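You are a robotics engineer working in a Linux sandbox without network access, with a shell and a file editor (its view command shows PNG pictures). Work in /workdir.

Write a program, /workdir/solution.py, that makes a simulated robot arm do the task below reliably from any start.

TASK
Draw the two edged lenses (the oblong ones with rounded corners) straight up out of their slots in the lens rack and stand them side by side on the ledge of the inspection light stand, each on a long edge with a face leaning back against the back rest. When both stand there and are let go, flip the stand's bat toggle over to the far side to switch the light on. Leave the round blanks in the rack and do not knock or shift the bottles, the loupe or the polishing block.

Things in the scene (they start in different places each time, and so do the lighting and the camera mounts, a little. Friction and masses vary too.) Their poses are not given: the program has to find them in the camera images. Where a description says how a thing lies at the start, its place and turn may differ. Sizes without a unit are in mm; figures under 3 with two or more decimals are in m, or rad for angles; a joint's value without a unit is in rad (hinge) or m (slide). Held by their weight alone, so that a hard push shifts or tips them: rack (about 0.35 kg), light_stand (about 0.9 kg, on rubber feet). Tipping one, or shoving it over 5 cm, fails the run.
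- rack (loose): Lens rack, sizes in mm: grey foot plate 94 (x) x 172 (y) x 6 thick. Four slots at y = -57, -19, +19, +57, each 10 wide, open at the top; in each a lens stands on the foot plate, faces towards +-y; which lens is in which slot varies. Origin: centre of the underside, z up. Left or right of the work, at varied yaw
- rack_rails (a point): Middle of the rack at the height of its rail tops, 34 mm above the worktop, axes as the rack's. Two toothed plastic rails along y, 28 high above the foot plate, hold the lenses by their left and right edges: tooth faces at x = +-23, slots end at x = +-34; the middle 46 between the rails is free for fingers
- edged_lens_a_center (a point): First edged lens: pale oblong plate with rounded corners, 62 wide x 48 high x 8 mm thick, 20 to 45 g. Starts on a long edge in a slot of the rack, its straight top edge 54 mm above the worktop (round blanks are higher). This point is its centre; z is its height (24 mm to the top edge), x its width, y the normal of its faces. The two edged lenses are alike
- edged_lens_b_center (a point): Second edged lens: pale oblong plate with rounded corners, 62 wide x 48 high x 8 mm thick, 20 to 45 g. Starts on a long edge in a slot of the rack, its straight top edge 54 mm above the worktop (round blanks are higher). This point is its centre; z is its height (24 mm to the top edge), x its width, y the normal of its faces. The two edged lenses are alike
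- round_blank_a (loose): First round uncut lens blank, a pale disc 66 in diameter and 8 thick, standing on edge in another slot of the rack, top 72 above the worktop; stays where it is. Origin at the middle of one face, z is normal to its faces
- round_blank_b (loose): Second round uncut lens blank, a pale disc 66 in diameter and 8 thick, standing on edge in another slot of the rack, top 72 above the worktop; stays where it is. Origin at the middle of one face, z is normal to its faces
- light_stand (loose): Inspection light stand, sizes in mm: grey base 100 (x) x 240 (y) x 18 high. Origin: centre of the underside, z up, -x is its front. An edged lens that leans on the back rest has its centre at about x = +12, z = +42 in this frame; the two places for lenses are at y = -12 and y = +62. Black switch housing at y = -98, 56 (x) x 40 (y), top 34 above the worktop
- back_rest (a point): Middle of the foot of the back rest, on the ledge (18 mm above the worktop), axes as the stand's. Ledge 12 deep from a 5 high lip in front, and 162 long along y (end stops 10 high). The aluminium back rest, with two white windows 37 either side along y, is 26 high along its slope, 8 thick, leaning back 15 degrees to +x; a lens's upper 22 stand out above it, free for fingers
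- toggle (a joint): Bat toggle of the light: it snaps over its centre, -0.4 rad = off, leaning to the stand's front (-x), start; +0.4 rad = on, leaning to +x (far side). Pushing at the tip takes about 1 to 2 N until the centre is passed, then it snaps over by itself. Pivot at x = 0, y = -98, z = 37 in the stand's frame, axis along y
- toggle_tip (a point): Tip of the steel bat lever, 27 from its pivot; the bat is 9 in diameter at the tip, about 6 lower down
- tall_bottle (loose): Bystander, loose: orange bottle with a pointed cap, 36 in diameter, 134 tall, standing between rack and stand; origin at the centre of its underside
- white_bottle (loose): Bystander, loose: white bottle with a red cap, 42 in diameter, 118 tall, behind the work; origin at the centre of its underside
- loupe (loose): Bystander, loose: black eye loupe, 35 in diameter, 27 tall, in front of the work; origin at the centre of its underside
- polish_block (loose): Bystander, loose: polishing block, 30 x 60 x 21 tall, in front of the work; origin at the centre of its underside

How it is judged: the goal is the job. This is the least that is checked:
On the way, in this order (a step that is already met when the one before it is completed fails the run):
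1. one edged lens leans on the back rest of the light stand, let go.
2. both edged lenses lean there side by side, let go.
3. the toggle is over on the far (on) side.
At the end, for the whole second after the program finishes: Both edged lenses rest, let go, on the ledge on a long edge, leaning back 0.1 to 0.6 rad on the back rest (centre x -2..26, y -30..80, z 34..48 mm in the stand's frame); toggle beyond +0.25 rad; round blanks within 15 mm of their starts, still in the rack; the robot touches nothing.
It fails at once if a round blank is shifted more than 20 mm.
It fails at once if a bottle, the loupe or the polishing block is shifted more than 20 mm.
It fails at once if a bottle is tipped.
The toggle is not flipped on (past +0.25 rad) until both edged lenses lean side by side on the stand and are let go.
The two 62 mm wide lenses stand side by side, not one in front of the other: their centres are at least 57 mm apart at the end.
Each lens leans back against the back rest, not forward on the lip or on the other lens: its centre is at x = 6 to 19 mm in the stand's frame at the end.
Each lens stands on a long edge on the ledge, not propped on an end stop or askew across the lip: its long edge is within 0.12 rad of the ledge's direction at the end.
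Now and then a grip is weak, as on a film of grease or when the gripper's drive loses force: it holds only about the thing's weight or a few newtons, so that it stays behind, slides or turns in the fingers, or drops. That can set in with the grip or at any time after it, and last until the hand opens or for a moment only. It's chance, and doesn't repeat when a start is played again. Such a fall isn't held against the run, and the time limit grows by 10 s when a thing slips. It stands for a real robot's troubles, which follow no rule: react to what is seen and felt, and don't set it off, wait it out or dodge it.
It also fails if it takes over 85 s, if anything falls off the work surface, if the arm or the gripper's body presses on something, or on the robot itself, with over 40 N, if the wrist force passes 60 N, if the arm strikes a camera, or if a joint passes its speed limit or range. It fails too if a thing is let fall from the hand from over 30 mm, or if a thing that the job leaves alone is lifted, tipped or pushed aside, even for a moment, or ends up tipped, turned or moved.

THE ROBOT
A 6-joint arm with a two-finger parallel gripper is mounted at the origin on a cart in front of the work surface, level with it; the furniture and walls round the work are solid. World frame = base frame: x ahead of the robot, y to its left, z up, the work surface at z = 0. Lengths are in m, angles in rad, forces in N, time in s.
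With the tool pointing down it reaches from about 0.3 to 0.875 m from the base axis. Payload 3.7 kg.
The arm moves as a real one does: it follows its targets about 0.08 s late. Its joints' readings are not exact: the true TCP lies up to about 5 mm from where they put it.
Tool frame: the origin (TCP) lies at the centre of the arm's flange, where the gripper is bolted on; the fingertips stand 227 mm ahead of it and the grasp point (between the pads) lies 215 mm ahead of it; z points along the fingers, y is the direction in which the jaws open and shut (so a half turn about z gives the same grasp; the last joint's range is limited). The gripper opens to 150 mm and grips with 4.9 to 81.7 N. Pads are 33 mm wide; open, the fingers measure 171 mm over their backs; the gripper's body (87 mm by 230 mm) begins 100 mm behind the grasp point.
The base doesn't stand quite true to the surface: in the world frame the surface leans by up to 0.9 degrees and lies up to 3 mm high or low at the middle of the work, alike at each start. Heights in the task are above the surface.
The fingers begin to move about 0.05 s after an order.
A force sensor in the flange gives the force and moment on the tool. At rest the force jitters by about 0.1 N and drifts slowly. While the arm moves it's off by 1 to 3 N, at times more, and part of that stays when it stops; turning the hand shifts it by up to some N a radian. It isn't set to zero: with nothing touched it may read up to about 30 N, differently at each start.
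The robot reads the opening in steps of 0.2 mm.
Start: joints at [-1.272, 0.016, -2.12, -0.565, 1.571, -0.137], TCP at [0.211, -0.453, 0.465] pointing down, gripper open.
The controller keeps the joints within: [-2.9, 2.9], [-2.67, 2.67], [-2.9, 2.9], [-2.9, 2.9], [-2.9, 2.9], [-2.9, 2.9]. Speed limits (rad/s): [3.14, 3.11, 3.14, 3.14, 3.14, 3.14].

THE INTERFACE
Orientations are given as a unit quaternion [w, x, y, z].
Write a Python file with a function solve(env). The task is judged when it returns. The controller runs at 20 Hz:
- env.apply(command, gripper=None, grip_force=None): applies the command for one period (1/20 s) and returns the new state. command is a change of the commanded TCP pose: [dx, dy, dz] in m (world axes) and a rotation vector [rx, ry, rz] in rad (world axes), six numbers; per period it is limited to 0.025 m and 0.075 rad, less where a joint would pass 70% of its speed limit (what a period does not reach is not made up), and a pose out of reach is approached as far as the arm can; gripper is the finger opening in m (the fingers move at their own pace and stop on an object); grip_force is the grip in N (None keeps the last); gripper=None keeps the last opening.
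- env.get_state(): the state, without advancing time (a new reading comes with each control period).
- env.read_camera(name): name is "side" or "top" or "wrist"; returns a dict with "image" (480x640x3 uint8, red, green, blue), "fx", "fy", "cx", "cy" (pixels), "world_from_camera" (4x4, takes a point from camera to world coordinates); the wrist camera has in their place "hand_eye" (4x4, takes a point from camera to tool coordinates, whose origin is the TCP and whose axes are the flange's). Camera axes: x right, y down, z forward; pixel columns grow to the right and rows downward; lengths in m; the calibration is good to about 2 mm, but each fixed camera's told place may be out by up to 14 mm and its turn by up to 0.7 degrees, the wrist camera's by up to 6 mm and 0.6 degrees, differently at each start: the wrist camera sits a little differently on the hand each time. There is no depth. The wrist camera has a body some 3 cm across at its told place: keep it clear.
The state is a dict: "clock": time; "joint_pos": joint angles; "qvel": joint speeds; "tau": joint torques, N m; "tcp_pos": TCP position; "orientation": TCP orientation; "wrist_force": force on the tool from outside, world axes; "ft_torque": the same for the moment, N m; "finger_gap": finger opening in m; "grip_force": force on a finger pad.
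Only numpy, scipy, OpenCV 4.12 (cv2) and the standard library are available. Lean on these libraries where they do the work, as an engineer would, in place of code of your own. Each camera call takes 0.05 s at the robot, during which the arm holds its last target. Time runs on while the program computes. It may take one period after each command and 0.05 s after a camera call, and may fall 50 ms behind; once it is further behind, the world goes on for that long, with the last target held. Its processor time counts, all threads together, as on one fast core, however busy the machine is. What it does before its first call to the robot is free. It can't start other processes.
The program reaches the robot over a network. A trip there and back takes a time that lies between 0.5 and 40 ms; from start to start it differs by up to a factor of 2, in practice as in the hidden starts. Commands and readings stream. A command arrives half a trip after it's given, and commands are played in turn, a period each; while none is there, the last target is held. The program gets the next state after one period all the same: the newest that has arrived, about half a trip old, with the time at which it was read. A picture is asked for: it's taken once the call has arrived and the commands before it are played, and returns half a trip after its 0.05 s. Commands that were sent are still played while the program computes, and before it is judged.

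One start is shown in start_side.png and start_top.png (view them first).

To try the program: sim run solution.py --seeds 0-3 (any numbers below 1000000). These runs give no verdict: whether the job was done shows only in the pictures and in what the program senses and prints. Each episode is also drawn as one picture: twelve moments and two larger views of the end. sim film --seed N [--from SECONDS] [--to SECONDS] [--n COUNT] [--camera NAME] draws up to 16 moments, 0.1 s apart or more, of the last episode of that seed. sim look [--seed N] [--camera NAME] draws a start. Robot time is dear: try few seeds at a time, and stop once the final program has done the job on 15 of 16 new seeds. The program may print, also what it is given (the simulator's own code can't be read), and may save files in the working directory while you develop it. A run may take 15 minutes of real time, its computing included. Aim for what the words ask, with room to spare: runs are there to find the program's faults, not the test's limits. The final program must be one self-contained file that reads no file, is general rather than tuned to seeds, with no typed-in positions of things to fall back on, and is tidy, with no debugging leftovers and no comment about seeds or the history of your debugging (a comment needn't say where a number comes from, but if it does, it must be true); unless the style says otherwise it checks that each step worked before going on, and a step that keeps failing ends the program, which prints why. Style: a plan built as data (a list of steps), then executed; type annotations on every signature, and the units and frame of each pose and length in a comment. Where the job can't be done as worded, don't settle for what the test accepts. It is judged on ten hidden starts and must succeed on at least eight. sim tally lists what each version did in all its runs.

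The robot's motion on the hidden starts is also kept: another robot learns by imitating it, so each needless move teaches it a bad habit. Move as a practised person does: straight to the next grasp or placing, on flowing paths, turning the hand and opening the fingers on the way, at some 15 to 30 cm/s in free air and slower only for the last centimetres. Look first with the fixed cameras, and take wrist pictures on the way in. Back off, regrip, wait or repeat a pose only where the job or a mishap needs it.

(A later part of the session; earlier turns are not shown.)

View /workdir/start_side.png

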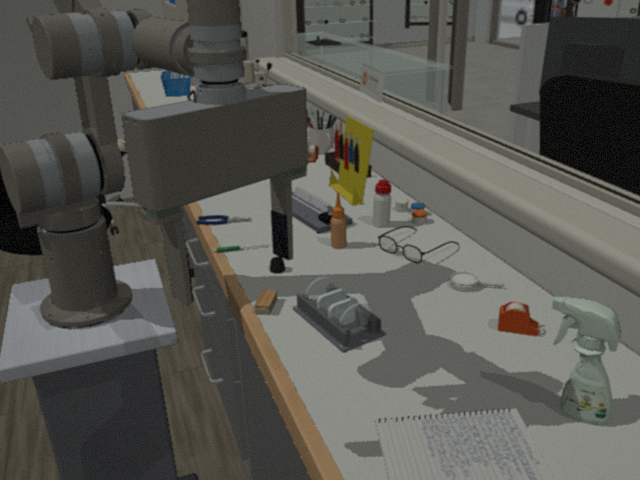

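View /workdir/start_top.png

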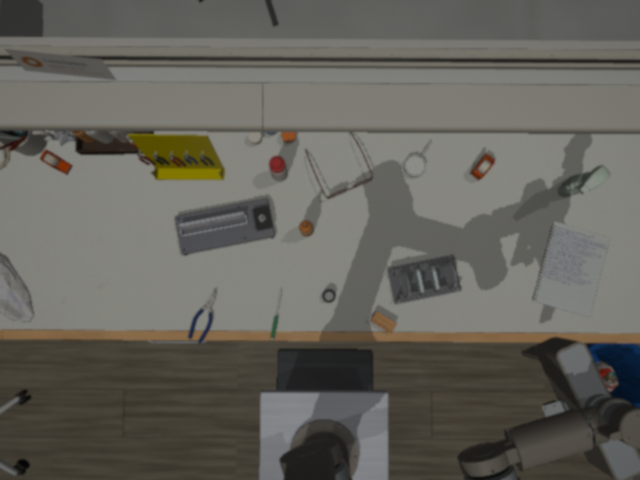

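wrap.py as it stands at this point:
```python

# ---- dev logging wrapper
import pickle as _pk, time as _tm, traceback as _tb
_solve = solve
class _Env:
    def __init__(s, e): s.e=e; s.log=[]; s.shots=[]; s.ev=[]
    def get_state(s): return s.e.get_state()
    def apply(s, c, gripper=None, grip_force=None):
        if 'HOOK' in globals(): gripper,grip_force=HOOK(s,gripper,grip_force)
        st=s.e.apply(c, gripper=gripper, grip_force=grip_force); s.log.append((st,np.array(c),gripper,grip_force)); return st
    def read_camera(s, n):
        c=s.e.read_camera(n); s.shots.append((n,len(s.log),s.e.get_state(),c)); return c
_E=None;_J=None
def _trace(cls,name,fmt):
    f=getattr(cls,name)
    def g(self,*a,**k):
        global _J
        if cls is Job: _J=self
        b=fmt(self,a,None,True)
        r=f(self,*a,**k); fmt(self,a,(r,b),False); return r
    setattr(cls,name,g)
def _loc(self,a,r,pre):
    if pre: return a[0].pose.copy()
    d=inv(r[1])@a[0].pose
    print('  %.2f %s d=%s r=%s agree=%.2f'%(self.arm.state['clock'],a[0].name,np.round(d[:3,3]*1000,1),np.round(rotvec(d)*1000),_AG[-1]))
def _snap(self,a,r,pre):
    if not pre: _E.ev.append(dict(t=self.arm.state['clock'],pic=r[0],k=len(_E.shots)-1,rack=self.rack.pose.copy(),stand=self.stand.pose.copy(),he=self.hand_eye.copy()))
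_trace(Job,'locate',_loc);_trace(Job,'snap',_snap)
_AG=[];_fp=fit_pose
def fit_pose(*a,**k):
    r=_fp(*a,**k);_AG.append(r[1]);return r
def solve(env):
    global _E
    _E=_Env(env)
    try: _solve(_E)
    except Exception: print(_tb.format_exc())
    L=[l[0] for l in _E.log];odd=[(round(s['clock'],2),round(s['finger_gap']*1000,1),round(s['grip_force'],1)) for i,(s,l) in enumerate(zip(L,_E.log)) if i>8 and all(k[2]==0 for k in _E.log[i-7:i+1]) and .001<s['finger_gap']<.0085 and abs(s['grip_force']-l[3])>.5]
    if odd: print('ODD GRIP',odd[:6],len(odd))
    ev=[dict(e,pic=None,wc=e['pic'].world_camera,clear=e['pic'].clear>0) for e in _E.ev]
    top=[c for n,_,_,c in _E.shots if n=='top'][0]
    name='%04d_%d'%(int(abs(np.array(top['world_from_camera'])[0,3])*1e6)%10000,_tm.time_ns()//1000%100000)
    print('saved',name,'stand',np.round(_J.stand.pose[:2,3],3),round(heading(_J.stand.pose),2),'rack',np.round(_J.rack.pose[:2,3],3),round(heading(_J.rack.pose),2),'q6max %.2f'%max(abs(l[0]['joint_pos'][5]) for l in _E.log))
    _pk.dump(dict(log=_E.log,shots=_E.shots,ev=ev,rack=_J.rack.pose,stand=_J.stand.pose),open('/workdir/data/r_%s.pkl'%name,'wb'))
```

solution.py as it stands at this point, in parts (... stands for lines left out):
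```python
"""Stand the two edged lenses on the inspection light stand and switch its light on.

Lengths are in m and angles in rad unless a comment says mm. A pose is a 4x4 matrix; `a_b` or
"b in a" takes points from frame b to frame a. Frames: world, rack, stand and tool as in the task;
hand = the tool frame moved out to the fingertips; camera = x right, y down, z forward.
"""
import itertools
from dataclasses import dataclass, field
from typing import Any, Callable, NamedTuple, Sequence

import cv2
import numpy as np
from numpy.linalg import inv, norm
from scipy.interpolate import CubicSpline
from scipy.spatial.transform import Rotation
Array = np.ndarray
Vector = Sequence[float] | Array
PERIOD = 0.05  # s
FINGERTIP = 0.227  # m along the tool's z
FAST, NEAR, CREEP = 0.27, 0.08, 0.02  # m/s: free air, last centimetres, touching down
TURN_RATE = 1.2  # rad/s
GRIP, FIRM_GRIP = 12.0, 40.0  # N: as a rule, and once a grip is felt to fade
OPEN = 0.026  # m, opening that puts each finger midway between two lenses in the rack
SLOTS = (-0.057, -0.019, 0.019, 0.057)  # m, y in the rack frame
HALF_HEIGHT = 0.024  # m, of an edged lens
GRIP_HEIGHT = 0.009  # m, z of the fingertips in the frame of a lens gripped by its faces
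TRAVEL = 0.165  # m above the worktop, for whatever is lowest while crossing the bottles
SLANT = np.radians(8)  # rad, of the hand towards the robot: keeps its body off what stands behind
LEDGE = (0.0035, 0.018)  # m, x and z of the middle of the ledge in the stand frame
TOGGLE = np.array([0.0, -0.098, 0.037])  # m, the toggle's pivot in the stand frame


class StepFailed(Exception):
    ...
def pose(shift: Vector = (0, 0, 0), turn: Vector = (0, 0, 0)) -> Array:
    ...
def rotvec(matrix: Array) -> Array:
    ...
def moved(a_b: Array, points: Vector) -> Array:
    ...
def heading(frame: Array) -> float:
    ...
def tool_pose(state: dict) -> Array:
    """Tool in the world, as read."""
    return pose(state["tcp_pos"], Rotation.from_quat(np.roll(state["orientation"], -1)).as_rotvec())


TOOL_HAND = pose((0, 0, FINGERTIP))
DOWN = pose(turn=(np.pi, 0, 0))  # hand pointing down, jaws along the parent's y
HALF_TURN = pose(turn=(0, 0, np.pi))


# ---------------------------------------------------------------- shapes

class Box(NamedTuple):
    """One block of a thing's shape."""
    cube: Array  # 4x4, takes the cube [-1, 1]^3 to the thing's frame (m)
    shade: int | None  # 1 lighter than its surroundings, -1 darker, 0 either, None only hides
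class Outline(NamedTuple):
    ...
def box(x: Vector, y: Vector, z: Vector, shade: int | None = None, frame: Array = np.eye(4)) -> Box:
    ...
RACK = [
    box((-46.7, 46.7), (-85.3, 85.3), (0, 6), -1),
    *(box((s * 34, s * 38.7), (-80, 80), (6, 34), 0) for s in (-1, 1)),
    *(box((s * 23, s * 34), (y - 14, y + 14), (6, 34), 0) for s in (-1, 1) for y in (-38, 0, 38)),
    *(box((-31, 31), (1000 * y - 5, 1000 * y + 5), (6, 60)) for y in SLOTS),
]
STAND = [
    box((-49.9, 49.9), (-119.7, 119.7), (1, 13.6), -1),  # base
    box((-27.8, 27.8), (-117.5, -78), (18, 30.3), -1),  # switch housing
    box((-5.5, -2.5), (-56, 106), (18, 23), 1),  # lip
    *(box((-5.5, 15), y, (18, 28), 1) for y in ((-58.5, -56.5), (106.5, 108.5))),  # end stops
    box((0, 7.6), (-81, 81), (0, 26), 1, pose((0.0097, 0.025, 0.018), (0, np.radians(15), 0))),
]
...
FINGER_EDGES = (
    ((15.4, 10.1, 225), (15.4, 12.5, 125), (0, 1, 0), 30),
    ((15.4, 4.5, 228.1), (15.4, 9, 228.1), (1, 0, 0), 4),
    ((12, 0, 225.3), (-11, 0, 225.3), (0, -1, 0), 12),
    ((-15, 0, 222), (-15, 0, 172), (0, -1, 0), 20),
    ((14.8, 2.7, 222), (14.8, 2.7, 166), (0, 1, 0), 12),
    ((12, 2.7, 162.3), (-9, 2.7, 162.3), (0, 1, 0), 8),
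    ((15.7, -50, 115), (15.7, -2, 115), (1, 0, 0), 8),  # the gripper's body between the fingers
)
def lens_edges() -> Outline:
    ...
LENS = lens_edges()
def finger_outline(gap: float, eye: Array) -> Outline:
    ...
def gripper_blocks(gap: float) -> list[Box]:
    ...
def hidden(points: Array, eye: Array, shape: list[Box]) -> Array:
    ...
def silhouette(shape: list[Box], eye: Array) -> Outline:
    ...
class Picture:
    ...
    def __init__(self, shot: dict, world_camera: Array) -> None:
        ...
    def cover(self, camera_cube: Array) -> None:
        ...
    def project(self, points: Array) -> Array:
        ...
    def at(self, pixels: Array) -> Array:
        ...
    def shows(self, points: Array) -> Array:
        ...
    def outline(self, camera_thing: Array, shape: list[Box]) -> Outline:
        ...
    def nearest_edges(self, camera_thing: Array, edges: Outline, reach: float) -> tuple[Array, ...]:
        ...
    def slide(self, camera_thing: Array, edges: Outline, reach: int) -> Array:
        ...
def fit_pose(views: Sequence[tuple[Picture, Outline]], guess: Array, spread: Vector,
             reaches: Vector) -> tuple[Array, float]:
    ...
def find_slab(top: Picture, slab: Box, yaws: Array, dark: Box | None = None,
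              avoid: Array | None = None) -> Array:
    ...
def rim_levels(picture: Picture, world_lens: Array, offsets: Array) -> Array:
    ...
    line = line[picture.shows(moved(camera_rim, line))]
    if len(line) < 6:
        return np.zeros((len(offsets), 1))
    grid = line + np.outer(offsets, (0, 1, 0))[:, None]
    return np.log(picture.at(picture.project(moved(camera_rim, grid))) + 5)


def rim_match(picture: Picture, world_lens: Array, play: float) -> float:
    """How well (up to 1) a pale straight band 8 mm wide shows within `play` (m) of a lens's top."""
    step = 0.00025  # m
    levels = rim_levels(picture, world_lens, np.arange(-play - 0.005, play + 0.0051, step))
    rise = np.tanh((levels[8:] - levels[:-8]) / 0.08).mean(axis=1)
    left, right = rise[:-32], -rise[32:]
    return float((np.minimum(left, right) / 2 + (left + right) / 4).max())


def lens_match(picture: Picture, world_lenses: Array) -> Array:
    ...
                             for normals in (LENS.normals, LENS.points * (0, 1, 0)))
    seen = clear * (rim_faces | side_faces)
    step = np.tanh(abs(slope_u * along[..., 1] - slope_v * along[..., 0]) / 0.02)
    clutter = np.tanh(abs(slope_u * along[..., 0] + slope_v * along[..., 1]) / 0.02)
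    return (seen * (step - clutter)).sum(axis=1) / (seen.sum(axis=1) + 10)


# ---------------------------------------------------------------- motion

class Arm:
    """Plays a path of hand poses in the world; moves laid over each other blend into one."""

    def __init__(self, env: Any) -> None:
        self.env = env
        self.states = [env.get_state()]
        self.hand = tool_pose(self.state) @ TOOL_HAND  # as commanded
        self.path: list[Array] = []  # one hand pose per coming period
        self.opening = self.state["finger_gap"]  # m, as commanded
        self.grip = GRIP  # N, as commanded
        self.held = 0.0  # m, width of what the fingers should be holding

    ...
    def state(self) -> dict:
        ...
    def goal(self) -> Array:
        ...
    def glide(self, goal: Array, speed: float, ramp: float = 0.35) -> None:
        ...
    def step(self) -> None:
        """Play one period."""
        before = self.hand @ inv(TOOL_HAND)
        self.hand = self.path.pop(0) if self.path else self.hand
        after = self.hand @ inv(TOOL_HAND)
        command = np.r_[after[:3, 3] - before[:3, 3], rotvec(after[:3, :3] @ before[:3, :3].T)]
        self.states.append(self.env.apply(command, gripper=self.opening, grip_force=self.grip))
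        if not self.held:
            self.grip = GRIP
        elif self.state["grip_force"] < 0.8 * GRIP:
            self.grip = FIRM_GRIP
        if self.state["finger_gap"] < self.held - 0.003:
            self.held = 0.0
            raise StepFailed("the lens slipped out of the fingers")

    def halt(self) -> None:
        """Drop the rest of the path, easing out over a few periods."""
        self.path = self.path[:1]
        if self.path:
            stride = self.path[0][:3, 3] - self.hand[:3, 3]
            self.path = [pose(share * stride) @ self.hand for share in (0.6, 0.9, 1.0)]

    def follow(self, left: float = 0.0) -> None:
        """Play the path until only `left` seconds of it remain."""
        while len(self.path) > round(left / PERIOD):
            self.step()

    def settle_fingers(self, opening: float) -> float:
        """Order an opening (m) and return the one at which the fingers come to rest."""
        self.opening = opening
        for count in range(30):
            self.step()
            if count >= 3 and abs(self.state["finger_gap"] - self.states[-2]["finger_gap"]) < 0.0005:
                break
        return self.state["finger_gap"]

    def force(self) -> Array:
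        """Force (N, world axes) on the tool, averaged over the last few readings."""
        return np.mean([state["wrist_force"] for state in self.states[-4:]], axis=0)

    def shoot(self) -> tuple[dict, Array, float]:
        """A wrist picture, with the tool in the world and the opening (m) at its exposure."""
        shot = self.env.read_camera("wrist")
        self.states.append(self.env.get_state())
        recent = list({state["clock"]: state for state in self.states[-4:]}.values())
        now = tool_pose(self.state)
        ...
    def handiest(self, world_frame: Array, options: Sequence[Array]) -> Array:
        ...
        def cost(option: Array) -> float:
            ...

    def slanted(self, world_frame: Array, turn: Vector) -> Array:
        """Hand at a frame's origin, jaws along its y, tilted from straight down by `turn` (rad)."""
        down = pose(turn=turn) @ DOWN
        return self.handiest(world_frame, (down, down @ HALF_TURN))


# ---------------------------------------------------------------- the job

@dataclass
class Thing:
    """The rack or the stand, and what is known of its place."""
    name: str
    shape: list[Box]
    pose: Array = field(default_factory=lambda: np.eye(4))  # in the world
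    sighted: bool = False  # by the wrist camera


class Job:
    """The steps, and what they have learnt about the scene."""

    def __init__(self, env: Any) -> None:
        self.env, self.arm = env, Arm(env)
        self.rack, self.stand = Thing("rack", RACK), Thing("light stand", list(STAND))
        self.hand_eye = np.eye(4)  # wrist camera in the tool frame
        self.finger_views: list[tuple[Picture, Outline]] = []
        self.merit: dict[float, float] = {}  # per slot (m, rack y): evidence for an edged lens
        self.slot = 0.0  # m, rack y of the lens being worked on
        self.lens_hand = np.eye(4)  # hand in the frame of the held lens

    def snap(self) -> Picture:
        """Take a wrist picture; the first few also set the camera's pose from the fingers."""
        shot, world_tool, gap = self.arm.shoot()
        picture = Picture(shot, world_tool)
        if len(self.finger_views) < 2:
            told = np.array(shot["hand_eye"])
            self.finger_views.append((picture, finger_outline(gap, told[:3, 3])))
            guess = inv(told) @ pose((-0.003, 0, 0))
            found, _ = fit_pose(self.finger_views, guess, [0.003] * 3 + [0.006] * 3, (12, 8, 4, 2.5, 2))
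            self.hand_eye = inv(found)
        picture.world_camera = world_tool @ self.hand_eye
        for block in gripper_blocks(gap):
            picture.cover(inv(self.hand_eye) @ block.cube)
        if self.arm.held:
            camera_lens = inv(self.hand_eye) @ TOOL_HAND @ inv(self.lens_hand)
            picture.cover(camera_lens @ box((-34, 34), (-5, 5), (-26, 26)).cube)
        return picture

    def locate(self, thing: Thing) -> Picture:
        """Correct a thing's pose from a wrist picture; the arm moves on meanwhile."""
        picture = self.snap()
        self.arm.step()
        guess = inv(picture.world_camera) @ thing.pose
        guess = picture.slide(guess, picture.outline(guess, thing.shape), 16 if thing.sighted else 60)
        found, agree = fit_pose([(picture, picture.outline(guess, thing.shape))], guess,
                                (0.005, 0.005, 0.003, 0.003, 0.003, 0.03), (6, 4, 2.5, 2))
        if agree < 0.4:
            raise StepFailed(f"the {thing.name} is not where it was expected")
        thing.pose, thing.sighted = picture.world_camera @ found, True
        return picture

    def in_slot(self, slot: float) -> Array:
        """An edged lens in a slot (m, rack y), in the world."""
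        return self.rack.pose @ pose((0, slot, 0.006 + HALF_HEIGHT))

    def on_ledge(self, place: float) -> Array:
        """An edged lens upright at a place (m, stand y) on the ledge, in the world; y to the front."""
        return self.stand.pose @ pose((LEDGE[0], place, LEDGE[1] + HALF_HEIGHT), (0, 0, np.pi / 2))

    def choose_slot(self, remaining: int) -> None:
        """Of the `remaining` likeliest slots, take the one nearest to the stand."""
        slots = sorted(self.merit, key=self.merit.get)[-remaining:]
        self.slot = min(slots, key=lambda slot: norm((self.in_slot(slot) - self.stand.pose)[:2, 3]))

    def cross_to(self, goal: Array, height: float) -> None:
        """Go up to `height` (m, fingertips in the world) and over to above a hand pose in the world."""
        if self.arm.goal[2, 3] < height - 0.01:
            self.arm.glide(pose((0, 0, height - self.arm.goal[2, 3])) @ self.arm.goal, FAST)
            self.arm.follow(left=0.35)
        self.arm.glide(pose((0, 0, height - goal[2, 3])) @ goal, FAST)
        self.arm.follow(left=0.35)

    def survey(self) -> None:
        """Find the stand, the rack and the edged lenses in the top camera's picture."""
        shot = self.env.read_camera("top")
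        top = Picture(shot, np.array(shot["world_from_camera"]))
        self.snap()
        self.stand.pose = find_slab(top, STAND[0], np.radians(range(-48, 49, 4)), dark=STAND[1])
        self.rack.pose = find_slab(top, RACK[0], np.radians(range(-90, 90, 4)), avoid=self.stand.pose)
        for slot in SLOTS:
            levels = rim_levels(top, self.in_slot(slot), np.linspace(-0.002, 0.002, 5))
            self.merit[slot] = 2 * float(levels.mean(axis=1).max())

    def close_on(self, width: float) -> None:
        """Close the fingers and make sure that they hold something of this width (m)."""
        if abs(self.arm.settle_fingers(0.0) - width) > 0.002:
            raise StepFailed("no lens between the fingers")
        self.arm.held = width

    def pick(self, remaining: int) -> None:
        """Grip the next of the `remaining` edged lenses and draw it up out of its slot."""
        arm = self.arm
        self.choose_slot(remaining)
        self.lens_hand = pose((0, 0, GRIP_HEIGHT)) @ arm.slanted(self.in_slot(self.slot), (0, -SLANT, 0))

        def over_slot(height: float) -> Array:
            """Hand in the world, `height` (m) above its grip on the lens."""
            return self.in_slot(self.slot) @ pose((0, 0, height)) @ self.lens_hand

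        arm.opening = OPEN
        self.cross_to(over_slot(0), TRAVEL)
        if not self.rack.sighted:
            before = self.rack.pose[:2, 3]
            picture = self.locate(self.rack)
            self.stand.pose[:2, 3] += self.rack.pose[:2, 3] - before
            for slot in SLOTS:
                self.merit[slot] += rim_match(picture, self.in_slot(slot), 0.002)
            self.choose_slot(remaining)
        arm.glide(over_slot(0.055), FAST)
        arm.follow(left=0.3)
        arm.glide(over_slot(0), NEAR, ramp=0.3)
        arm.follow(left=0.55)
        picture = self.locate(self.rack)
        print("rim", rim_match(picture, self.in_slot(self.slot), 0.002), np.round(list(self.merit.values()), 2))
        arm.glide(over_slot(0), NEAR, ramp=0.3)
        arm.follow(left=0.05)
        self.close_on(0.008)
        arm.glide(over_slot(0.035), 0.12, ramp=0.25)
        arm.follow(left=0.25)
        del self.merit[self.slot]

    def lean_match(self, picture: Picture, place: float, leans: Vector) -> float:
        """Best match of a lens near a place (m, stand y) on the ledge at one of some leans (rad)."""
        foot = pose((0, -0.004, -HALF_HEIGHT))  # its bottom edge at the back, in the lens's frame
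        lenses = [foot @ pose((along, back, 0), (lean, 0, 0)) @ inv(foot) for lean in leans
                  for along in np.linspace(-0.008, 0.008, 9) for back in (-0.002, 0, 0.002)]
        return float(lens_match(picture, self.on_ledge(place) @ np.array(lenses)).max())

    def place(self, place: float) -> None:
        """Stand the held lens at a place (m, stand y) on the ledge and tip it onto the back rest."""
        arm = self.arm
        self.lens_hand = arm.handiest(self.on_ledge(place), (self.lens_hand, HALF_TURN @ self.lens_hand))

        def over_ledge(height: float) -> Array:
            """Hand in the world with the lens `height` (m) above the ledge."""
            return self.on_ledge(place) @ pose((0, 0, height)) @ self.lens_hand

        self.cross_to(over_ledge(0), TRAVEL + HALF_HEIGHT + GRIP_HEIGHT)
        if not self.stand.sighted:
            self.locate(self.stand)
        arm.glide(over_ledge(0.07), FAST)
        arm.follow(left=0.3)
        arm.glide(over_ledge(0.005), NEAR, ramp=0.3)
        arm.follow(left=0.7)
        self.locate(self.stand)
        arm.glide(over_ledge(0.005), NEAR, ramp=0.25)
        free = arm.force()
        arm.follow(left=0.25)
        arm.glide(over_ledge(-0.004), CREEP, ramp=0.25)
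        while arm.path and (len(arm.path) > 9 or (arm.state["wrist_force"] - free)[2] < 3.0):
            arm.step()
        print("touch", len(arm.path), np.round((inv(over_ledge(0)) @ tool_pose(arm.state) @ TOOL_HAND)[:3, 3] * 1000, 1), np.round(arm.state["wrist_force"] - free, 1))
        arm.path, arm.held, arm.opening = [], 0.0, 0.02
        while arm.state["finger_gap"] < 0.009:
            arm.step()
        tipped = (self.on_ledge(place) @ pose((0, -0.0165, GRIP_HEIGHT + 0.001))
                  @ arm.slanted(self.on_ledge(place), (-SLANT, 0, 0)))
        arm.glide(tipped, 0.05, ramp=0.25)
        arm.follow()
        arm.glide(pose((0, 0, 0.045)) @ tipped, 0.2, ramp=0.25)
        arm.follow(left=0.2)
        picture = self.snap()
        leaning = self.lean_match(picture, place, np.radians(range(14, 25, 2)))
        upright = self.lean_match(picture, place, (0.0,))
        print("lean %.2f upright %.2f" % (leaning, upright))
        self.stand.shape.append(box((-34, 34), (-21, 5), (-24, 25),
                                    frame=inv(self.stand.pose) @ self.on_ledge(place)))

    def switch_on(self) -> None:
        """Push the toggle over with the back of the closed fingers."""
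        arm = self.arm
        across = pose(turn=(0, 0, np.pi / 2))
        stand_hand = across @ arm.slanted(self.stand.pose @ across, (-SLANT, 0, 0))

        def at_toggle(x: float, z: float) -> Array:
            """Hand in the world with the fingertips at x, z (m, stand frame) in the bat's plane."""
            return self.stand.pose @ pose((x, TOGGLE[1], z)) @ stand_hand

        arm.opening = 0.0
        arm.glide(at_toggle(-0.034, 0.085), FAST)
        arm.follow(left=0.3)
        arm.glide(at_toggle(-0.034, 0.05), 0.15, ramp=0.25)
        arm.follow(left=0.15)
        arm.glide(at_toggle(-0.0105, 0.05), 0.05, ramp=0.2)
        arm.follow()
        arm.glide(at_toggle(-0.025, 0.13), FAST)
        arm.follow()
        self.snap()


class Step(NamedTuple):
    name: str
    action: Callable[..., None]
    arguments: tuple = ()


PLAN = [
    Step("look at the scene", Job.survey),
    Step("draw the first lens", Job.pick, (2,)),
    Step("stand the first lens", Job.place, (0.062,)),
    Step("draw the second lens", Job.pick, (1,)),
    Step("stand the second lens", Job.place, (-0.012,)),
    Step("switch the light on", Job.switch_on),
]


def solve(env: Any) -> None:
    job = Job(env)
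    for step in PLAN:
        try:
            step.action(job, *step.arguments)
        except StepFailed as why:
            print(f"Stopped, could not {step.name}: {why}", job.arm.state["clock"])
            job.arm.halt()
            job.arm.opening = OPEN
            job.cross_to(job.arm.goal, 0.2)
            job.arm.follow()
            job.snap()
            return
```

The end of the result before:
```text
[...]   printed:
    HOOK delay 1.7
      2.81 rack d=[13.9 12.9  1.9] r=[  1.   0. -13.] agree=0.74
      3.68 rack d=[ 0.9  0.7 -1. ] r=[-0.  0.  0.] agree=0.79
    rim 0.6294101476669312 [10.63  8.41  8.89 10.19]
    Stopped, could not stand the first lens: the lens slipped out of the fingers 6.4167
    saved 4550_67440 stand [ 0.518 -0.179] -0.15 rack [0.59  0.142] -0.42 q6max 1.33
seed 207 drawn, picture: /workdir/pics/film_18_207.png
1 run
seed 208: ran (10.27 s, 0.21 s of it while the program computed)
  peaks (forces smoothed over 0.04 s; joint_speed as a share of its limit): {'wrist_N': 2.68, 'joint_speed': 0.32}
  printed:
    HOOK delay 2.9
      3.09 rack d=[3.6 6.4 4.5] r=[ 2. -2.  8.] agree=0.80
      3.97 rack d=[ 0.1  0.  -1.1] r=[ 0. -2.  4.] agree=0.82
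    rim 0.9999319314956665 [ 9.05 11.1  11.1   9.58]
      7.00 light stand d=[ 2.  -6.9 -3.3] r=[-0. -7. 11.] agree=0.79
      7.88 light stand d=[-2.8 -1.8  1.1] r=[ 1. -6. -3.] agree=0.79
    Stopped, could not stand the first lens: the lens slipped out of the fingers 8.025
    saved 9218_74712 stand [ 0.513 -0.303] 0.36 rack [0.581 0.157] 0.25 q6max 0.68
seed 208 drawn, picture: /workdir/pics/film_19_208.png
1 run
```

```bash
cd /workdir; python3 - <<'E'
import pickle,cv2,numpy as np
out=[]
for r in ('1866_12656','4550_67440','9218_74712'):
    D=pickle.load(open(f'data/r_{r}.pkl','rb'));out.append(D['shots'][-1][3]['image'][...,::-1])
a=np.hstack(out);b=np.hstack([cv2.resize(cv2.imread(f'pics/film_{k}.png')[675:,600:],(640,480)) for k in ('17_206','18_207','19_208')])
cv2.imwrite('m.png',np.vstack([a,b]))
E
```

View /workdir/m.png

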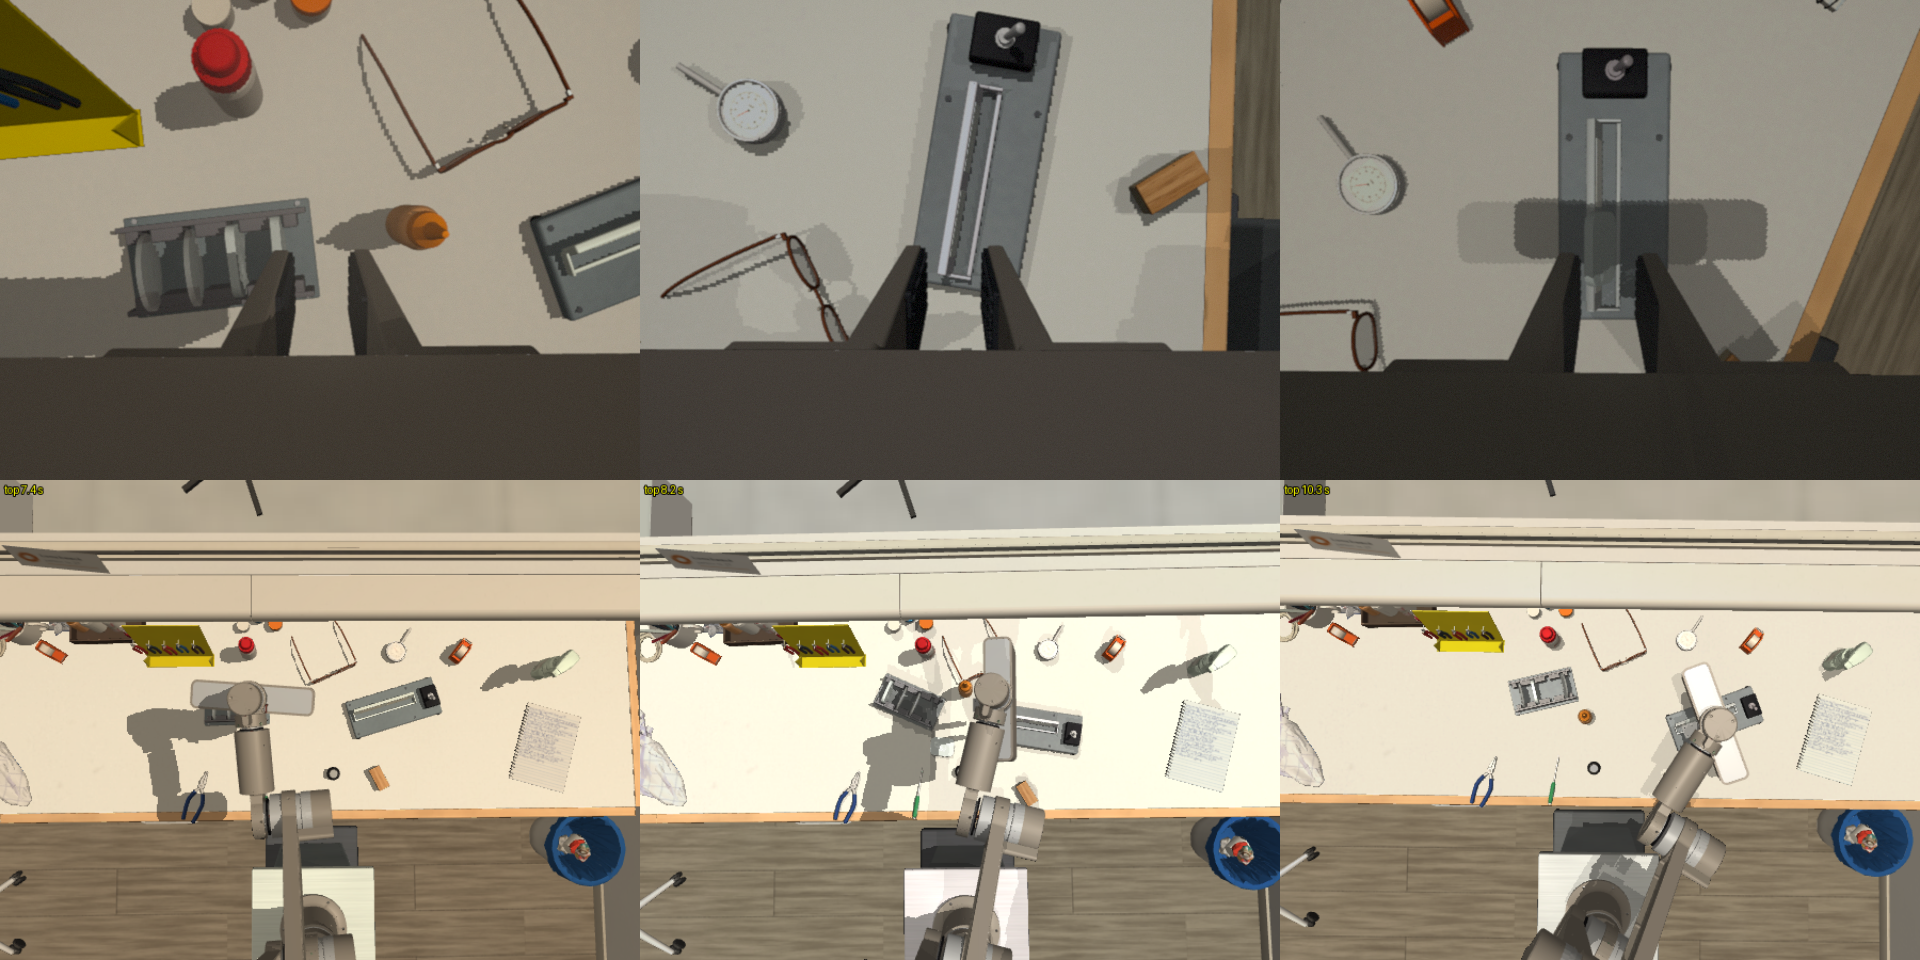

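```bash
cd /workdir; cat > kin.py <<'E'
import pickle,glob
from solution import *
from scipy.optimize import least_squares
def fk(p,q,links=False):
    d1,a2,a3,d4,d5,d6=p
    R=lambda ax,a: pose(turn=np.array(ax)*a)
    T=R((0,0,1),q[0])@pose((0,0,d1));L=[T]
    T=T@R((0,-1,0),q[1])@pose((0,0,a2));L.append(T)
    T=T@R((0,-1,0),q[2])@pose((0,0,a3));L.append(T)
    T=T@R((0,-1,0),S4*q[3]+O4)@pose((0,d4,0));L.append(T)
    T=T@pose((0,0,d5));L.append(T)
    T=T@R((0,0,1),S5*(q[4]-np.pi/2))@pose((d6,0,0));L.append(T)
    return L if links else T
if __name__=='__main__':
    S=[l[0] for f in glob.glob('data/r_*.pkl') for l in pickle.load(open(f,'rb'))['log'][::25]]
    q=np.array([s['joint_pos'] for s in S]);P=np.array([s['tcp_pos'] for s in S]);Z=np.array([tool_pose(s)[:3,2] for s in S])
    np.set_printoptions(precision=3,suppress=True)
    az=q[:,0];pitch=np.arctan2(Z[:,0]*np.cos(az)+Z[:,1]*np.sin(az),-Z[:,2])
    print(np.linalg.lstsq(np.c_[q[:,1:4],q[:,0]*0+1],pitch,rcond=None)[:2],q.min(0),q.max(0))
    r=P[:,0]*np.cos(az)+P[:,1]*np.sin(az);l=-P[:,0]*np.sin(az)+P[:,1]*np.cos(az);zl=-Z[:,0]*np.sin(az)+Z[:,1]*np.cos(az)
    print('lat',np.linalg.lstsq(np.c_[zl,zl*0+1],l,rcond=None)[:2],np.polyfit(q[:,4]-np.pi/2,zl,1))
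    for s in (1,-1):
        a=q[:,1];b=q[:,1]+s*q[:,2];c=np.sqrt(1-zl**2)
        A=np.c_[np.exp(1j*a),np.exp(1j*b),np.exp(1j*pitch),np.ones(len(a))]
        for sg in (1,-1):
            A=np.c_[np.exp(sg*1j*a),np.exp(sg*1j*b),np.exp(1j*pitch),np.ones(len(a))];x=np.linalg.lstsq(A,r+1j*P[:,2],rcond=None);print(s,sg,x[0],x[1])
E
python3 kin.py
```

```text
(array([-1.   ,  1.   , -1.   ,  1.571]), array([0.])) [-1.272 -0.272 -2.63  -1.673  1.431 -2.416] [ 0.492  0.758 -1.707 -0.514  1.713  2.138]
lat (array([0.05 , 0.068]), array([0.])) [ 0.998 -0.   ]
1 1 [-0.323+0.231j  0.207+0.189j  0.178-0.031j  0.603+0.506j] [0.185]
1 -1 [0.5  +0.042j 0.297+0.098j 0.158-0.058j 0.066+0.288j] [0.026]
-1 1 [-0.254-0.328j  0.258-0.151j  0.144-0.073j  0.628+0.539j] [0.15]
-1 -1 [-0.   +0.416j -0.   +0.327j  0.212-0.05j   0.001+0.275j] [0.]
```

```bash
cd /workdir; python3 - <<'E'
s=open('solution.py').read()
def rep(a,b):
    global s
    assert s.count(a)==1,a
    s=s.replace(a,b)
rep('''# ---------------------------------------------------------------- motion
''','''def ball_match(picture: Picture, centre: Array, radius: float) -> float:
    """How well (up to 1) a pale ball shows on a dark ground near a point (m, world)."""
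    seen = moved(inv(picture.world_camera), centre)
    size = radius * picture.matrix[0, 0] / seen[2]  # px
    angles = np.linspace(0, 2 * np.pi, 24, endpoint=False)
    ring = np.c_[np.cos(angles), np.sin(angles)]
    centres = picture.project(seen) + np.array(list(itertools.product(range(-4, 5), repeat=2)))
    inside, outside = (np.log(picture.at(centres[:, None] + (size + side) * ring) + 10)
                       for side in (-2, 2))
    return float(np.tanh((inside - outside) / 0.15).mean(axis=1).max())


# ---------------------------------------------------------------- motion
''')
i=s.index("# ---------------------------------------------------------------- the job")
s=s[:i]+'''# ---------------------------------------------------------------- the job

@dataclass
class Thing:
    """The rack or the stand, and what is known of its place."""
    name: str
    shape: list[Box]
    pose: Array = field(default_factory=lambda: np.eye(4))  # in the world
    sighted: bool = False  # by the wrist camera


def in_slot(slot: float) -> Array:
    """An edged lens in a slot (m, rack y), in the rack frame."""
    return pose((0, slot, 0.006 + HALF_HEIGHT))


def on_ledge(place: float) -> Array:
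    """An edged lens upright at a place (m, stand y), in the stand frame; its y is to the front."""
    return pose((LEDGE[0], place, LEDGE[1] + HALF_HEIGHT), (0, 0, np.pi / 2))


class Job:
    """The steps, and what they have learnt about the scene."""

    def __init__(self, env: Any) -> None:
        self.env, self.arm = env, Arm(env)
        self.rack, self.stand = Thing("rack", RACK), Thing("light stand", list(STAND))
        self.hand_eye = np.eye(4)  # wrist camera in the tool frame
        self.finger_views: list[tuple[Picture, Outline]] = []
        self.merit: dict[float, float] = {}  # per slot (m, rack y): evidence for an edged lens
        self.slot = 0.0  # m, rack y of the lens being worked on
        self.placed: list[float] = []  # m, stand y of the lenses that are done
        self.lens_hand = np.eye(4)  # hand in the frame of the held lens

    # ---- looking

    def snap(self) -> Picture:
        """Take a wrist picture; the first two also set the camera's pose from the fingers."""
        shot, world_tool, gap = self.arm.shoot()
        picture = Picture(shot, world_tool)
        if len(self.finger_views) < 2:
            told = np.array(shot["hand_eye"])
            self.finger_views.append((picture, finger_outline(gap, told[:3, 3])))
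            found, _ = fit_pose(self.finger_views, inv(told), [0.003] * 3 + [0.006] * 3,
                                (18, 12, 8, 4, 2.5, 2))
            self.hand_eye = inv(found)
        picture.world_camera = world_tool @ self.hand_eye
        for block in gripper_blocks(gap):
            picture.cover(inv(self.hand_eye) @ block.cube)
        if self.arm.holding:
            camera_lens = inv(self.hand_eye) @ TOOL_HAND @ inv(self.lens_hand)
            picture.cover(camera_lens @ box((-34, 34), (-5, 5), (-26, 26)).cube)
        return picture

    def locate(self, thing: Thing) -> Picture:
        """Correct a thing's pose from a wrist picture; the arm moves on meanwhile."""
        picture = self.snap()
        self.arm.step()
        guess = inv(picture.world_camera) @ thing.pose
        reach = 16 if thing.sighted else 60  # px
        guess = picture.slide(guess, picture.outline(guess, thing.shape), reach)
        found, agree = fit_pose([(picture, picture.outline(guess, thing.shape))], guess,
                                (0.005, 0.005, 0.003, 0.003, 0.003, 0.03), (6, 4, 2.5, 2))
        if agree < 0.4:
            thing.sighted = False
            raise StepFailed(f"the {thing.name} is not where it was expected")
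        thing.pose, thing.sighted = picture.world_camera @ found, True
        return picture

    def ledge_match(self, picture: Picture, places: Array, leans: Array) -> tuple[float, float]:
        """Best match of a lens on the ledge over places (m, stand y) and leans (rad); its place."""
        foot = pose((0, -0.004, -HALF_HEIGHT))  # the bottom edge at the back, in the lens's frame
        tips = np.array([foot @ pose((0, slip, 0), (lean, 0, 0)) @ inv(foot)
                         for lean in leans for slip in (-0.002, 0, 0.002)])
        lenses = self.stand.pose @ np.array([on_ledge(place) for place in places])[:, None] @ tips
        scores = lens_match(picture, lenses.reshape(-1, 4, 4)).reshape(len(places), -1).max(axis=1)
        return float(scores.max()), float(places[scores.argmax()])

    def choose_slot(self) -> float:
        """Of the likeliest slots (m, rack y) for the lenses still to do, the nearest to the stand."""
        slots = sorted(self.merit, key=self.merit.get)[len(self.placed) - 2:]
        stand_in_rack = inv(self.rack.pose) @ self.stand.pose
        return min(slots, key=lambda slot: abs(slot - stand_in_rack[1, 3]))

    # ---- moving

    def cross_to(self, goal: Array, height: float) -> None:
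        """Go over to above a hand pose in the world, with the fingertips at `height` (m, world z)."""
        arm = self.arm
        if arm.goal[2, 3] < height - 0.01:
            if norm((goal - arm.goal)[:2, 3]) < 0.012:
                return
            arm.glide(pose((0, 0, height - arm.goal[2, 3])) @ arm.goal, FAST)
            arm.follow(left=0.35)
        arm.glide(pose((0, 0, height - goal[2, 3])) @ goal, FAST)
        arm.follow(left=0.35)

    def come_down(self, thing: Thing, thing_hand: Array, slow: float) -> Picture:
        """Start down to a hand pose in a thing's frame, slowly and looking for the last `slow` m."""
        arm = self.arm
        if arm.goal[2, 3] > (thing.pose @ thing_hand)[2, 3] + slow:
            arm.glide(thing.pose @ pose((0, 0, slow)) @ thing_hand, FAST)
            arm.follow(left=0.3)
        arm.glide(thing.pose @ thing_hand, NEAR, ramp=0.3)
        arm.follow(left=slow / NEAR - 0.15)
        picture = self.locate(thing)
        arm.glide(thing.pose @ thing_hand, NEAR, ramp=0.25)
        return picture

    def grip_and_lift(self, thing: Thing, thing_lens: Array) -> None:
        """Finish the way down, close on a lens (its pose in the thing's frame) and lift it clear."""
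        arm = self.arm
        arm.follow(left=0.05)
        if abs(arm.settle_fingers(0.0) - THICKNESS) > 0.002:
            raise StepFailed("there is no lens between the fingers")
        arm.holding = True
        arm.glide(thing.pose @ pose((0, 0, 0.035)) @ thing_lens @ self.lens_hand, 0.12, ramp=0.25)
        arm.follow(left=0.25)

    # ---- steps

    def survey(self) -> None:
        """Find the stand, the rack and the edged lenses in the top camera's picture."""
        shot = self.env.read_camera("top")
        top = Picture(shot, np.array(shot["world_from_camera"]))
        self.snap()
        self.stand.pose = find_slab(top, STAND[0], np.radians(range(-48, 49, 4)), dark=STAND[1])
        self.rack.pose = find_slab(top, RACK[0], np.radians(range(-90, 90, 4)), avoid=self.stand.pose)
        for slot in SLOTS:
            levels = rim_levels(top, self.rack.pose @ in_slot(slot), np.linspace(-0.002, 0.002, 5))
            self.merit[slot] = 2 * float(levels.mean(axis=1).max())

    def draw(self) -> None:
        """Grip the next edged lens by its faces and draw it up out of its slot."""
        arm, rack = self.arm, self.rack
        self.slot = self.choose_slot()
        self.lens_hand = GRIP_POINT @ arm.slanted(rack.pose @ in_slot(self.slot), (0, -SLANT, 0))
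        arm.opening = OPEN
        self.cross_to(rack.pose @ in_slot(self.slot) @ self.lens_hand, TRAVEL)
        if not rack.sighted:
            before = rack.pose[:2, 3]
            picture = self.locate(rack)
            if not self.stand.sighted:
                self.stand.pose[:2, 3] += rack.pose[:2, 3] - before  # the top camera's own error
            for slot in self.merit:
                self.merit[slot] += rim_match(picture, rack.pose @ in_slot(slot))
            self.slot = self.choose_slot()
        picture = self.come_down(rack, in_slot(self.slot) @ self.lens_hand, slow=0.055)
        self.merit[self.slot] += 2 * min(0.0, rim_match(picture, rack.pose @ in_slot(self.slot)) - 0.5)
        if self.choose_slot() != self.slot:
            raise StepFailed("this slot does not seem to hold an edged lens")
        self.grip_and_lift(rack, in_slot(self.slot))

    def set_down(self, place: float) -> None:
        """Carry the held lens to a place (m, stand y) and stand it upright on the ledge."""
        arm, stand = self.arm, self.stand
        self.lens_hand = arm.handiest(stand.pose @ on_ledge(place),
                                      (self.lens_hand, HALF_TURN @ self.lens_hand))
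        seated = on_ledge(place) @ self.lens_hand
        self.cross_to(stand.pose @ seated, TRAVEL + HALF_HEIGHT + GRIP_POINT[2, 3])
        if not stand.sighted:
            self.locate(stand)
        self.come_down(stand, pose((0, 0, 0.005)) @ seated, slow=0.065)
        arm.follow(left=0.45)
        free = np.mean([state["wrist_force"][2] for state in arm.states[-6:]])
        touched = arm.follow(left=0.25, push_limit=free + TOUCH)
        if not touched:
            arm.glide(stand.pose @ pose((0, 0, -0.003)) @ seated, CREEP, ramp=0.25)
            arm.follow(push_limit=free + TOUCH)
        arm.let_go(0.02)

    def tip_back(self, place: float) -> None:
        """Tip the lens at a place (m, stand y) onto the back rest with the front finger, and check."""
        arm, stand = self.arm, self.stand
        lens = stand.pose @ on_ledge(place)
        pushed = lens @ pose((0, -0.0165, 0.001)) @ GRIP_POINT @ arm.slanted(lens, (-SLANT, 0, 0))
        arm.glide(pushed, 0.05, ramp=0.25)
        arm.follow()
        arm.glide(pose((0, 0, 0.045)) @ pushed, 0.2, ramp=0.25)
        arm.follow(left=0.2)
        picture = self.snap()
        places = place + np.linspace(-PLACE_PLAY, PLACE_PLAY, 9)
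        leaning, _ = self.ledge_match(picture, places, LEANING)
        upright, _ = self.ledge_match(picture, places, np.zeros(1))
        if leaning < max(LENS_SEEN, upright):
            raise StepFailed("the lens is not leaning on the back rest")
        self.count_in(place)

    def count_in(self, place: float) -> None:
        """Note that the lens being worked on now leans at a place (m, stand y)."""
        del self.merit[self.slot]
        self.placed.append(place)
        self.stand.shape.append(box((-34, 34), (-21, 5), (-24, 25), frame=on_ledge(place)))

    def switch_on(self) -> None:
        """Push the toggle over with the back of the closed fingers, and check."""
        arm, stand = self.arm, self.stand
        across = pose(turn=(0, 0, np.pi / 2))
        stand_hand = across @ arm.slanted(stand.pose @ across, (-SLANT, 0, 0))

        def at_toggle(x: float, z: float) -> Array:
            """Hand in the world with the fingertips at x, z (m, stand frame) in the bat's plane."""
            return stand.pose @ pose((x, TOGGLE[1], z)) @ stand_hand

        arm.opening = 0.0
        arm.glide(at_toggle(-0.034, 0.085), FAST)
        arm.follow(left=0.3)
        arm.glide(at_toggle(-0.034, 0.05), 0.15, ramp=0.25)
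        arm.follow(left=0.15)
        arm.glide(at_toggle(-0.0105, 0.05), 0.05, ramp=0.2)
        arm.follow()
        arm.glide(at_toggle(-0.028, 0.095), 0.2, ramp=0.3)
        arm.follow()
        picture = self.locate(stand)
        ball = TOGGLE + 0.0225 * np.array([np.sin(0.4), 0, np.cos(0.4)])  # its centre when on
        if ball_match(picture, moved(stand.pose, ball), 0.0045) < 0.4:
            raise StepFailed("the toggle is not over")

    # ---- mishaps

    def back_off(self) -> None:
        """Stop, open the hand and rise clear of the lenses' tops."""
        arm = self.arm
        arm.halt()
        arm.let_go(OPEN)
        arm.glide(pose((0, 0, max(0.0, 0.09 - arm.goal[2, 3]))) @ arm.goal, FAST)
        arm.follow()

    def look_in_rack(self) -> bool:
        """Whether the lens being worked on stands in its slot."""
        lens = in_slot(self.slot)
        hand = lens @ self.arm.slanted(self.rack.pose @ lens, (0, -SLANT, 0))
        self.cross_to(self.rack.pose @ hand, TRAVEL)
        self.arm.follow()
        picture = self.locate(self.rack)
        return rim_match(picture, self.rack.pose @ lens) > 0.5

    def look_on_ledge(self, place: float) -> float | None:
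        """Where (m, stand y) the lens meant for `place` stands or leans on the ledge, if it does."""
        lens = on_ledge(place)
        hand = lens @ pose((0, -0.012, 0)) @ self.arm.slanted(self.stand.pose @ lens, (-SLANT, 0, 0))
        self.cross_to(self.stand.pose @ hand, TRAVEL)
        self.arm.glide(self.stand.pose @ pose((0, 0, 0.06)) @ hand, FAST)
        self.arm.follow()
        picture = self.locate(self.stand)
        places = np.array([y for y in np.arange(-0.026, 0.077, 0.002)
                           if all(abs(y - other) > 0.055 for other in self.placed)])
        score, found = self.ledge_match(picture, places, np.r_[0, LEANING])
        return found if score > LENS_SEEN else None

    def retake(self, found: float) -> None:
        """Grip a lens that is on the ledge at `found` (m, stand y), which sets it upright; lift it."""
        lens = on_ledge(found)
        self.lens_hand = GRIP_POINT @ self.arm.slanted(self.stand.pose @ lens, (0, 0, 0))
        self.arm.settle_fingers(0.046)
        self.come_down(self.stand, lens @ self.lens_hand, slow=0.055)
        self.grip_and_lift(self.stand, lens)

    def recover(self, place: float) -> str:
        """Find the lens meant for `place` (m, stand y) after a mishap; return the stage it is at."""
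        self.back_off()
        by_rack = norm((self.rack.pose - self.arm.goal)[:2, 3]) < norm((self.stand.pose - self.arm.goal)[:2, 3])
        if by_rack and self.look_in_rack():
            return "in rack"
        found = self.look_on_ledge(place)
        if found is not None:
            self.retake(found)
            return "held"
        if not by_rack and self.look_in_rack():
            return "in rack"
        raise StepFailed("the lens is neither in its slot nor on the ledge")


class Step(NamedTuple):
    """One entry of the plan."""
    name: str
    action: Callable[..., None]
    arguments: tuple = ()
    place: float | None = None  # m, stand y that this step's lens is meant for
    stage: str = ""  # where that lens is when the step begins


PLAN = [
    Step("look at the scene", Job.survey),
    *(step for which, place in (("first", 0.062), ("second", -0.012)) for step in (
        Step(f"draw the {which} lens", Job.draw, (), place, "in rack"),
        Step(f"set the {which} lens down", Job.set_down, (place,), place, "held"),
        Step(f"tip the {which} lens back", Job.tip_back, (place,), place, "upright"))),
    Step("switch the light on", Job.switch_on),
]


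def solve(env: Any) -> None:
    """Carry out the plan; after a mishap, go on from the step that fits where the lens is."""
    job = Job(env)
    index, failures, astray = 0, Counter(), False
    while index < len(PLAN):
        step = PLAN[index]
        try:
            if astray:
                stage = job.recover(step.place)
                index = [(other.place, other.stage) for other in PLAN].index((step.place, stage))
            else:
                step.action(job, *step.arguments)
                index += 1
            astray = False
        except StepFailed as why:
            failures[step.place] += 1
            print(f"Could not {step.name}: {why}.")
            if failures[step.place] >= TRIES:
                job.back_off()
                print("Giving up.")
                return
            astray = step.place is not None
    print("Both lenses lean on the back rest and the light is on.")
'''
rep("import itertools\n","import itertools\nfrom collections import Counter\n")
rep('''GRIP_HEIGHT = 0.009  # m, z of the fingertips in the frame of a lens gripped by its faces
''','''THICKNESS = 0.008  # m, of an edged lens
TOUCH = 3.5  # N
PLACE_PLAY = 0.008  # m along the ledge by which a lens may miss its place
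LEANING = np.radians(range(14, 25, 2))  # rad, leans that a lens can have on the back rest
LENS_SEEN = 0.36  # least lens_match that counts as a lens
TRIES = 4  # failures with one lens, or with the toggle, that end the program
''')
rep("HALF_TURN = pose(turn=(0, 0, np.pi))\n","HALF_TURN = pose(turn=(0, 0, np.pi))\nGRIP_POINT = pose((0, 0, 0.009))  # the fingertips in a gripped lens's frame, 15 mm below its top\n")
rep('''def rim_match(picture: Picture, world_lens: Array, play: float) -> float:
    """How well (up to 1) a pale straight band 8 mm wide shows within `play` (m) of a lens's top."""
    step = 0.00025  # m
    levels = rim_levels(picture, world_lens, np.arange(-play - 0.005, play + 0.0051, step))
''','''def rim_match(picture: Picture, world_lens: Array) -> float:
    """How well (up to 1) a pale straight band 8 mm wide shows within 2 mm of a lens's top edge."""
    levels = rim_levels(picture, world_lens, np.linspace(-0.007, 0.007, 57))  # 4 rows a mm
''')
rep('''        self.held = 0.0  # m, width of what the fingers should be holding
''','''        self.holding = False  # whether a lens should be between the fingers
''')
rep("        if not self.held:\n","        if not self.holding:\n")
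rep('''        if self.state["finger_gap"] < self.held - 0.003:
            self.held = 0.0
''','''        if self.holding and self.state["finger_gap"] < THICKNESS - 0.002:
            self.holding = False
''')
rep('''    def follow(self, left: float = 0.0) -> None:
        """Play the path until only `left` seconds of it remain."""
        while len(self.path) > round(left / PERIOD):
            self.step()
''','''    def follow(self, left: float = 0.0, push_limit: float = np.inf) -> bool:
        """Play the path until `left` s remain; stop and say so if the upward force (N) passes a limit."""
        while len(self.path) > round(left / PERIOD):
            self.step()
            if self.state["wrist_force"][2] > push_limit:
                self.path = []
                return True
        return False

    def let_go(self, opening: float) -> None:
        """Order an opening (m) and go on once the pads have left the lens."""
        self.holding, self.opening = False, opening
        for _ in range(10):
            if self.state["finger_gap"] > THICKNESS + 0.001:
                break
            self.step()
''')
rep('''    def force(self) -> Array:
        """Force (N, world axes) on the tool, averaged over the last few readings."""
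        return np.mean([state["wrist_force"] for state in self.states[-4:]], axis=0)

''','')
open('solution.py','w').write(s)
w=open('wrap.py').read()
w=w.replace("_AG=[]","""def _tr(n):
    f=globals()[n]
    def g(*a):
        r=f(*a);print('    ',n,round(r,2));return r
    globals()[n]=g
_tr('ball_match')
_rm=rim_match;_RM=[]
def rim_match(*a):
    r=_rm(*a);_RM.append(round(r,2));return r
_trace(Job,'ledge_match',lambda s,a,r,pre: pre or print('     ledge',len(a[2]),np.round(r[0],3)))
_trace(Arm,'let_go',lambda s,a,r,pre: pre and print('     let go %.2f'%s.state['clock'],np.round((inv(_J.stand.pose)@tool_pose(s.state)@TOOL_HAND)[:3,3]*1000,1),'dF %.1f'%(s.state['wrist_force'][2]-s.states[-8]['wrist_force'][2])))
_AG=[]""").replace("    if odd:","    print('rims',_RM,'merit',np.round(list(_J.merit.values()),2))\n    if odd:")
w=w.replace("print('  %.2f %s d=%s","(abs(d[:3,3]).max()>(.03 if not _SEEN(a[0]) else .003) or _AG[-1]<.65) and print('  %.2f %s d=%s").replace("def _loc(","_S=set()\ndef _SEEN(t):\n    r=t.name in _S;_S.add(t.name);return r\ndef _loc(")
w=w.replace("odd[:6]","odd[:2],odd[3:12:2],odd[-1:]")
open('wrap.py','w').write(w)
E
cat solution.py wrap.py hook.py > dev.py; echo "0.15 2.9" > data/hookq; for s in 206 208; do sim run dev.py --seeds $s; done
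```

```text
seed 206: ran (23.69 s, 0.25 s of it while the program computed)
  peaks (forces smoothed over 0.04 s; joint_speed as a share of its limit): {'wrist_N': 12.09, 'joint_speed': 0.29}
  printed:
    HOOK delay 0.15
    Could not set the first lens down: the lens slipped out of the fingers.
         let go 5.11 [107.4 338.7  59.6] dF 0.7
         let go 10.89 [ 4.3 60.9 52.8] dF 10.7
         ledge 6 [0.477 0.062]
         ledge 1 [0.241 0.056]
         let go 19.14 [  4.  -13.1  51.6] dF 9.2
         ledge 6 [ 0.474 -0.014]
         ledge 1 [ 0.272 -0.012]
         ball_match 0.98
    Both lenses lean on the back rest and the light is on.
    rims [0.99, 0.99, 0.87, 0.35, 0.86, 0.88, 0.86, 0.84] merit [9.66 9.08]
    saved 1866_22329 stand [ 0.567 -0.212] 0.29 rack [0.57 0.2 ] 0.03 q6max 0.93
seed 206 drawn, picture: /workdir/pics/film_20_206.png
1 run
seed 208: ran (22.85 s, 0.23 s of it while the program computed)
  peaks (forces smoothed over 0.04 s; joint_speed as a share of its limit): {'wrist_N': 2.59, 'joint_speed': 0.31}
  printed:
    HOOK delay 2.9
    Could not set the first lens down: the lens slipped out of the fingers.
         let go 7.99 [ 3.3 62.  97.6] dF -0.1
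         ledge 7 [ 0.457 -0.016]
    Could not set the first lens down: there is no lens between the fingers.
         let go 12.21 [  3.3 -16.5  51.4] dF 0.1
         ledge 7 [ 0.464 -0.01 ]
    Could not set the first lens down: there is no lens between the fingers.
         let go 16.57 [  3.3 -10.5  51.4] dF -0.1
         ledge 7 [ 0.461 -0.006]
    Could not set the first lens down: there is no lens between the fingers.
         let go 20.82 [ 3.3 -6.5 51.4] dF -0.1
    Giving up.
    rims [-0.07, 1.0, 1.0, 0.32, 1.0] merit [ 8.94 11.1  11.1   9.63]
    ODD GRIP [(12.11, 1.9, 0.0), (16.47, 1.9, 0.0)] [] [(20.73, 1.9, 0.0)] 3
    saved 9218_92726 stand [ 0.51  -0.297] 0.36 rack [0.576 0.154] 0.25 q6max 0.67
seed 208 drawn, picture: /workdir/pics/film_21_208.png
1 run
```

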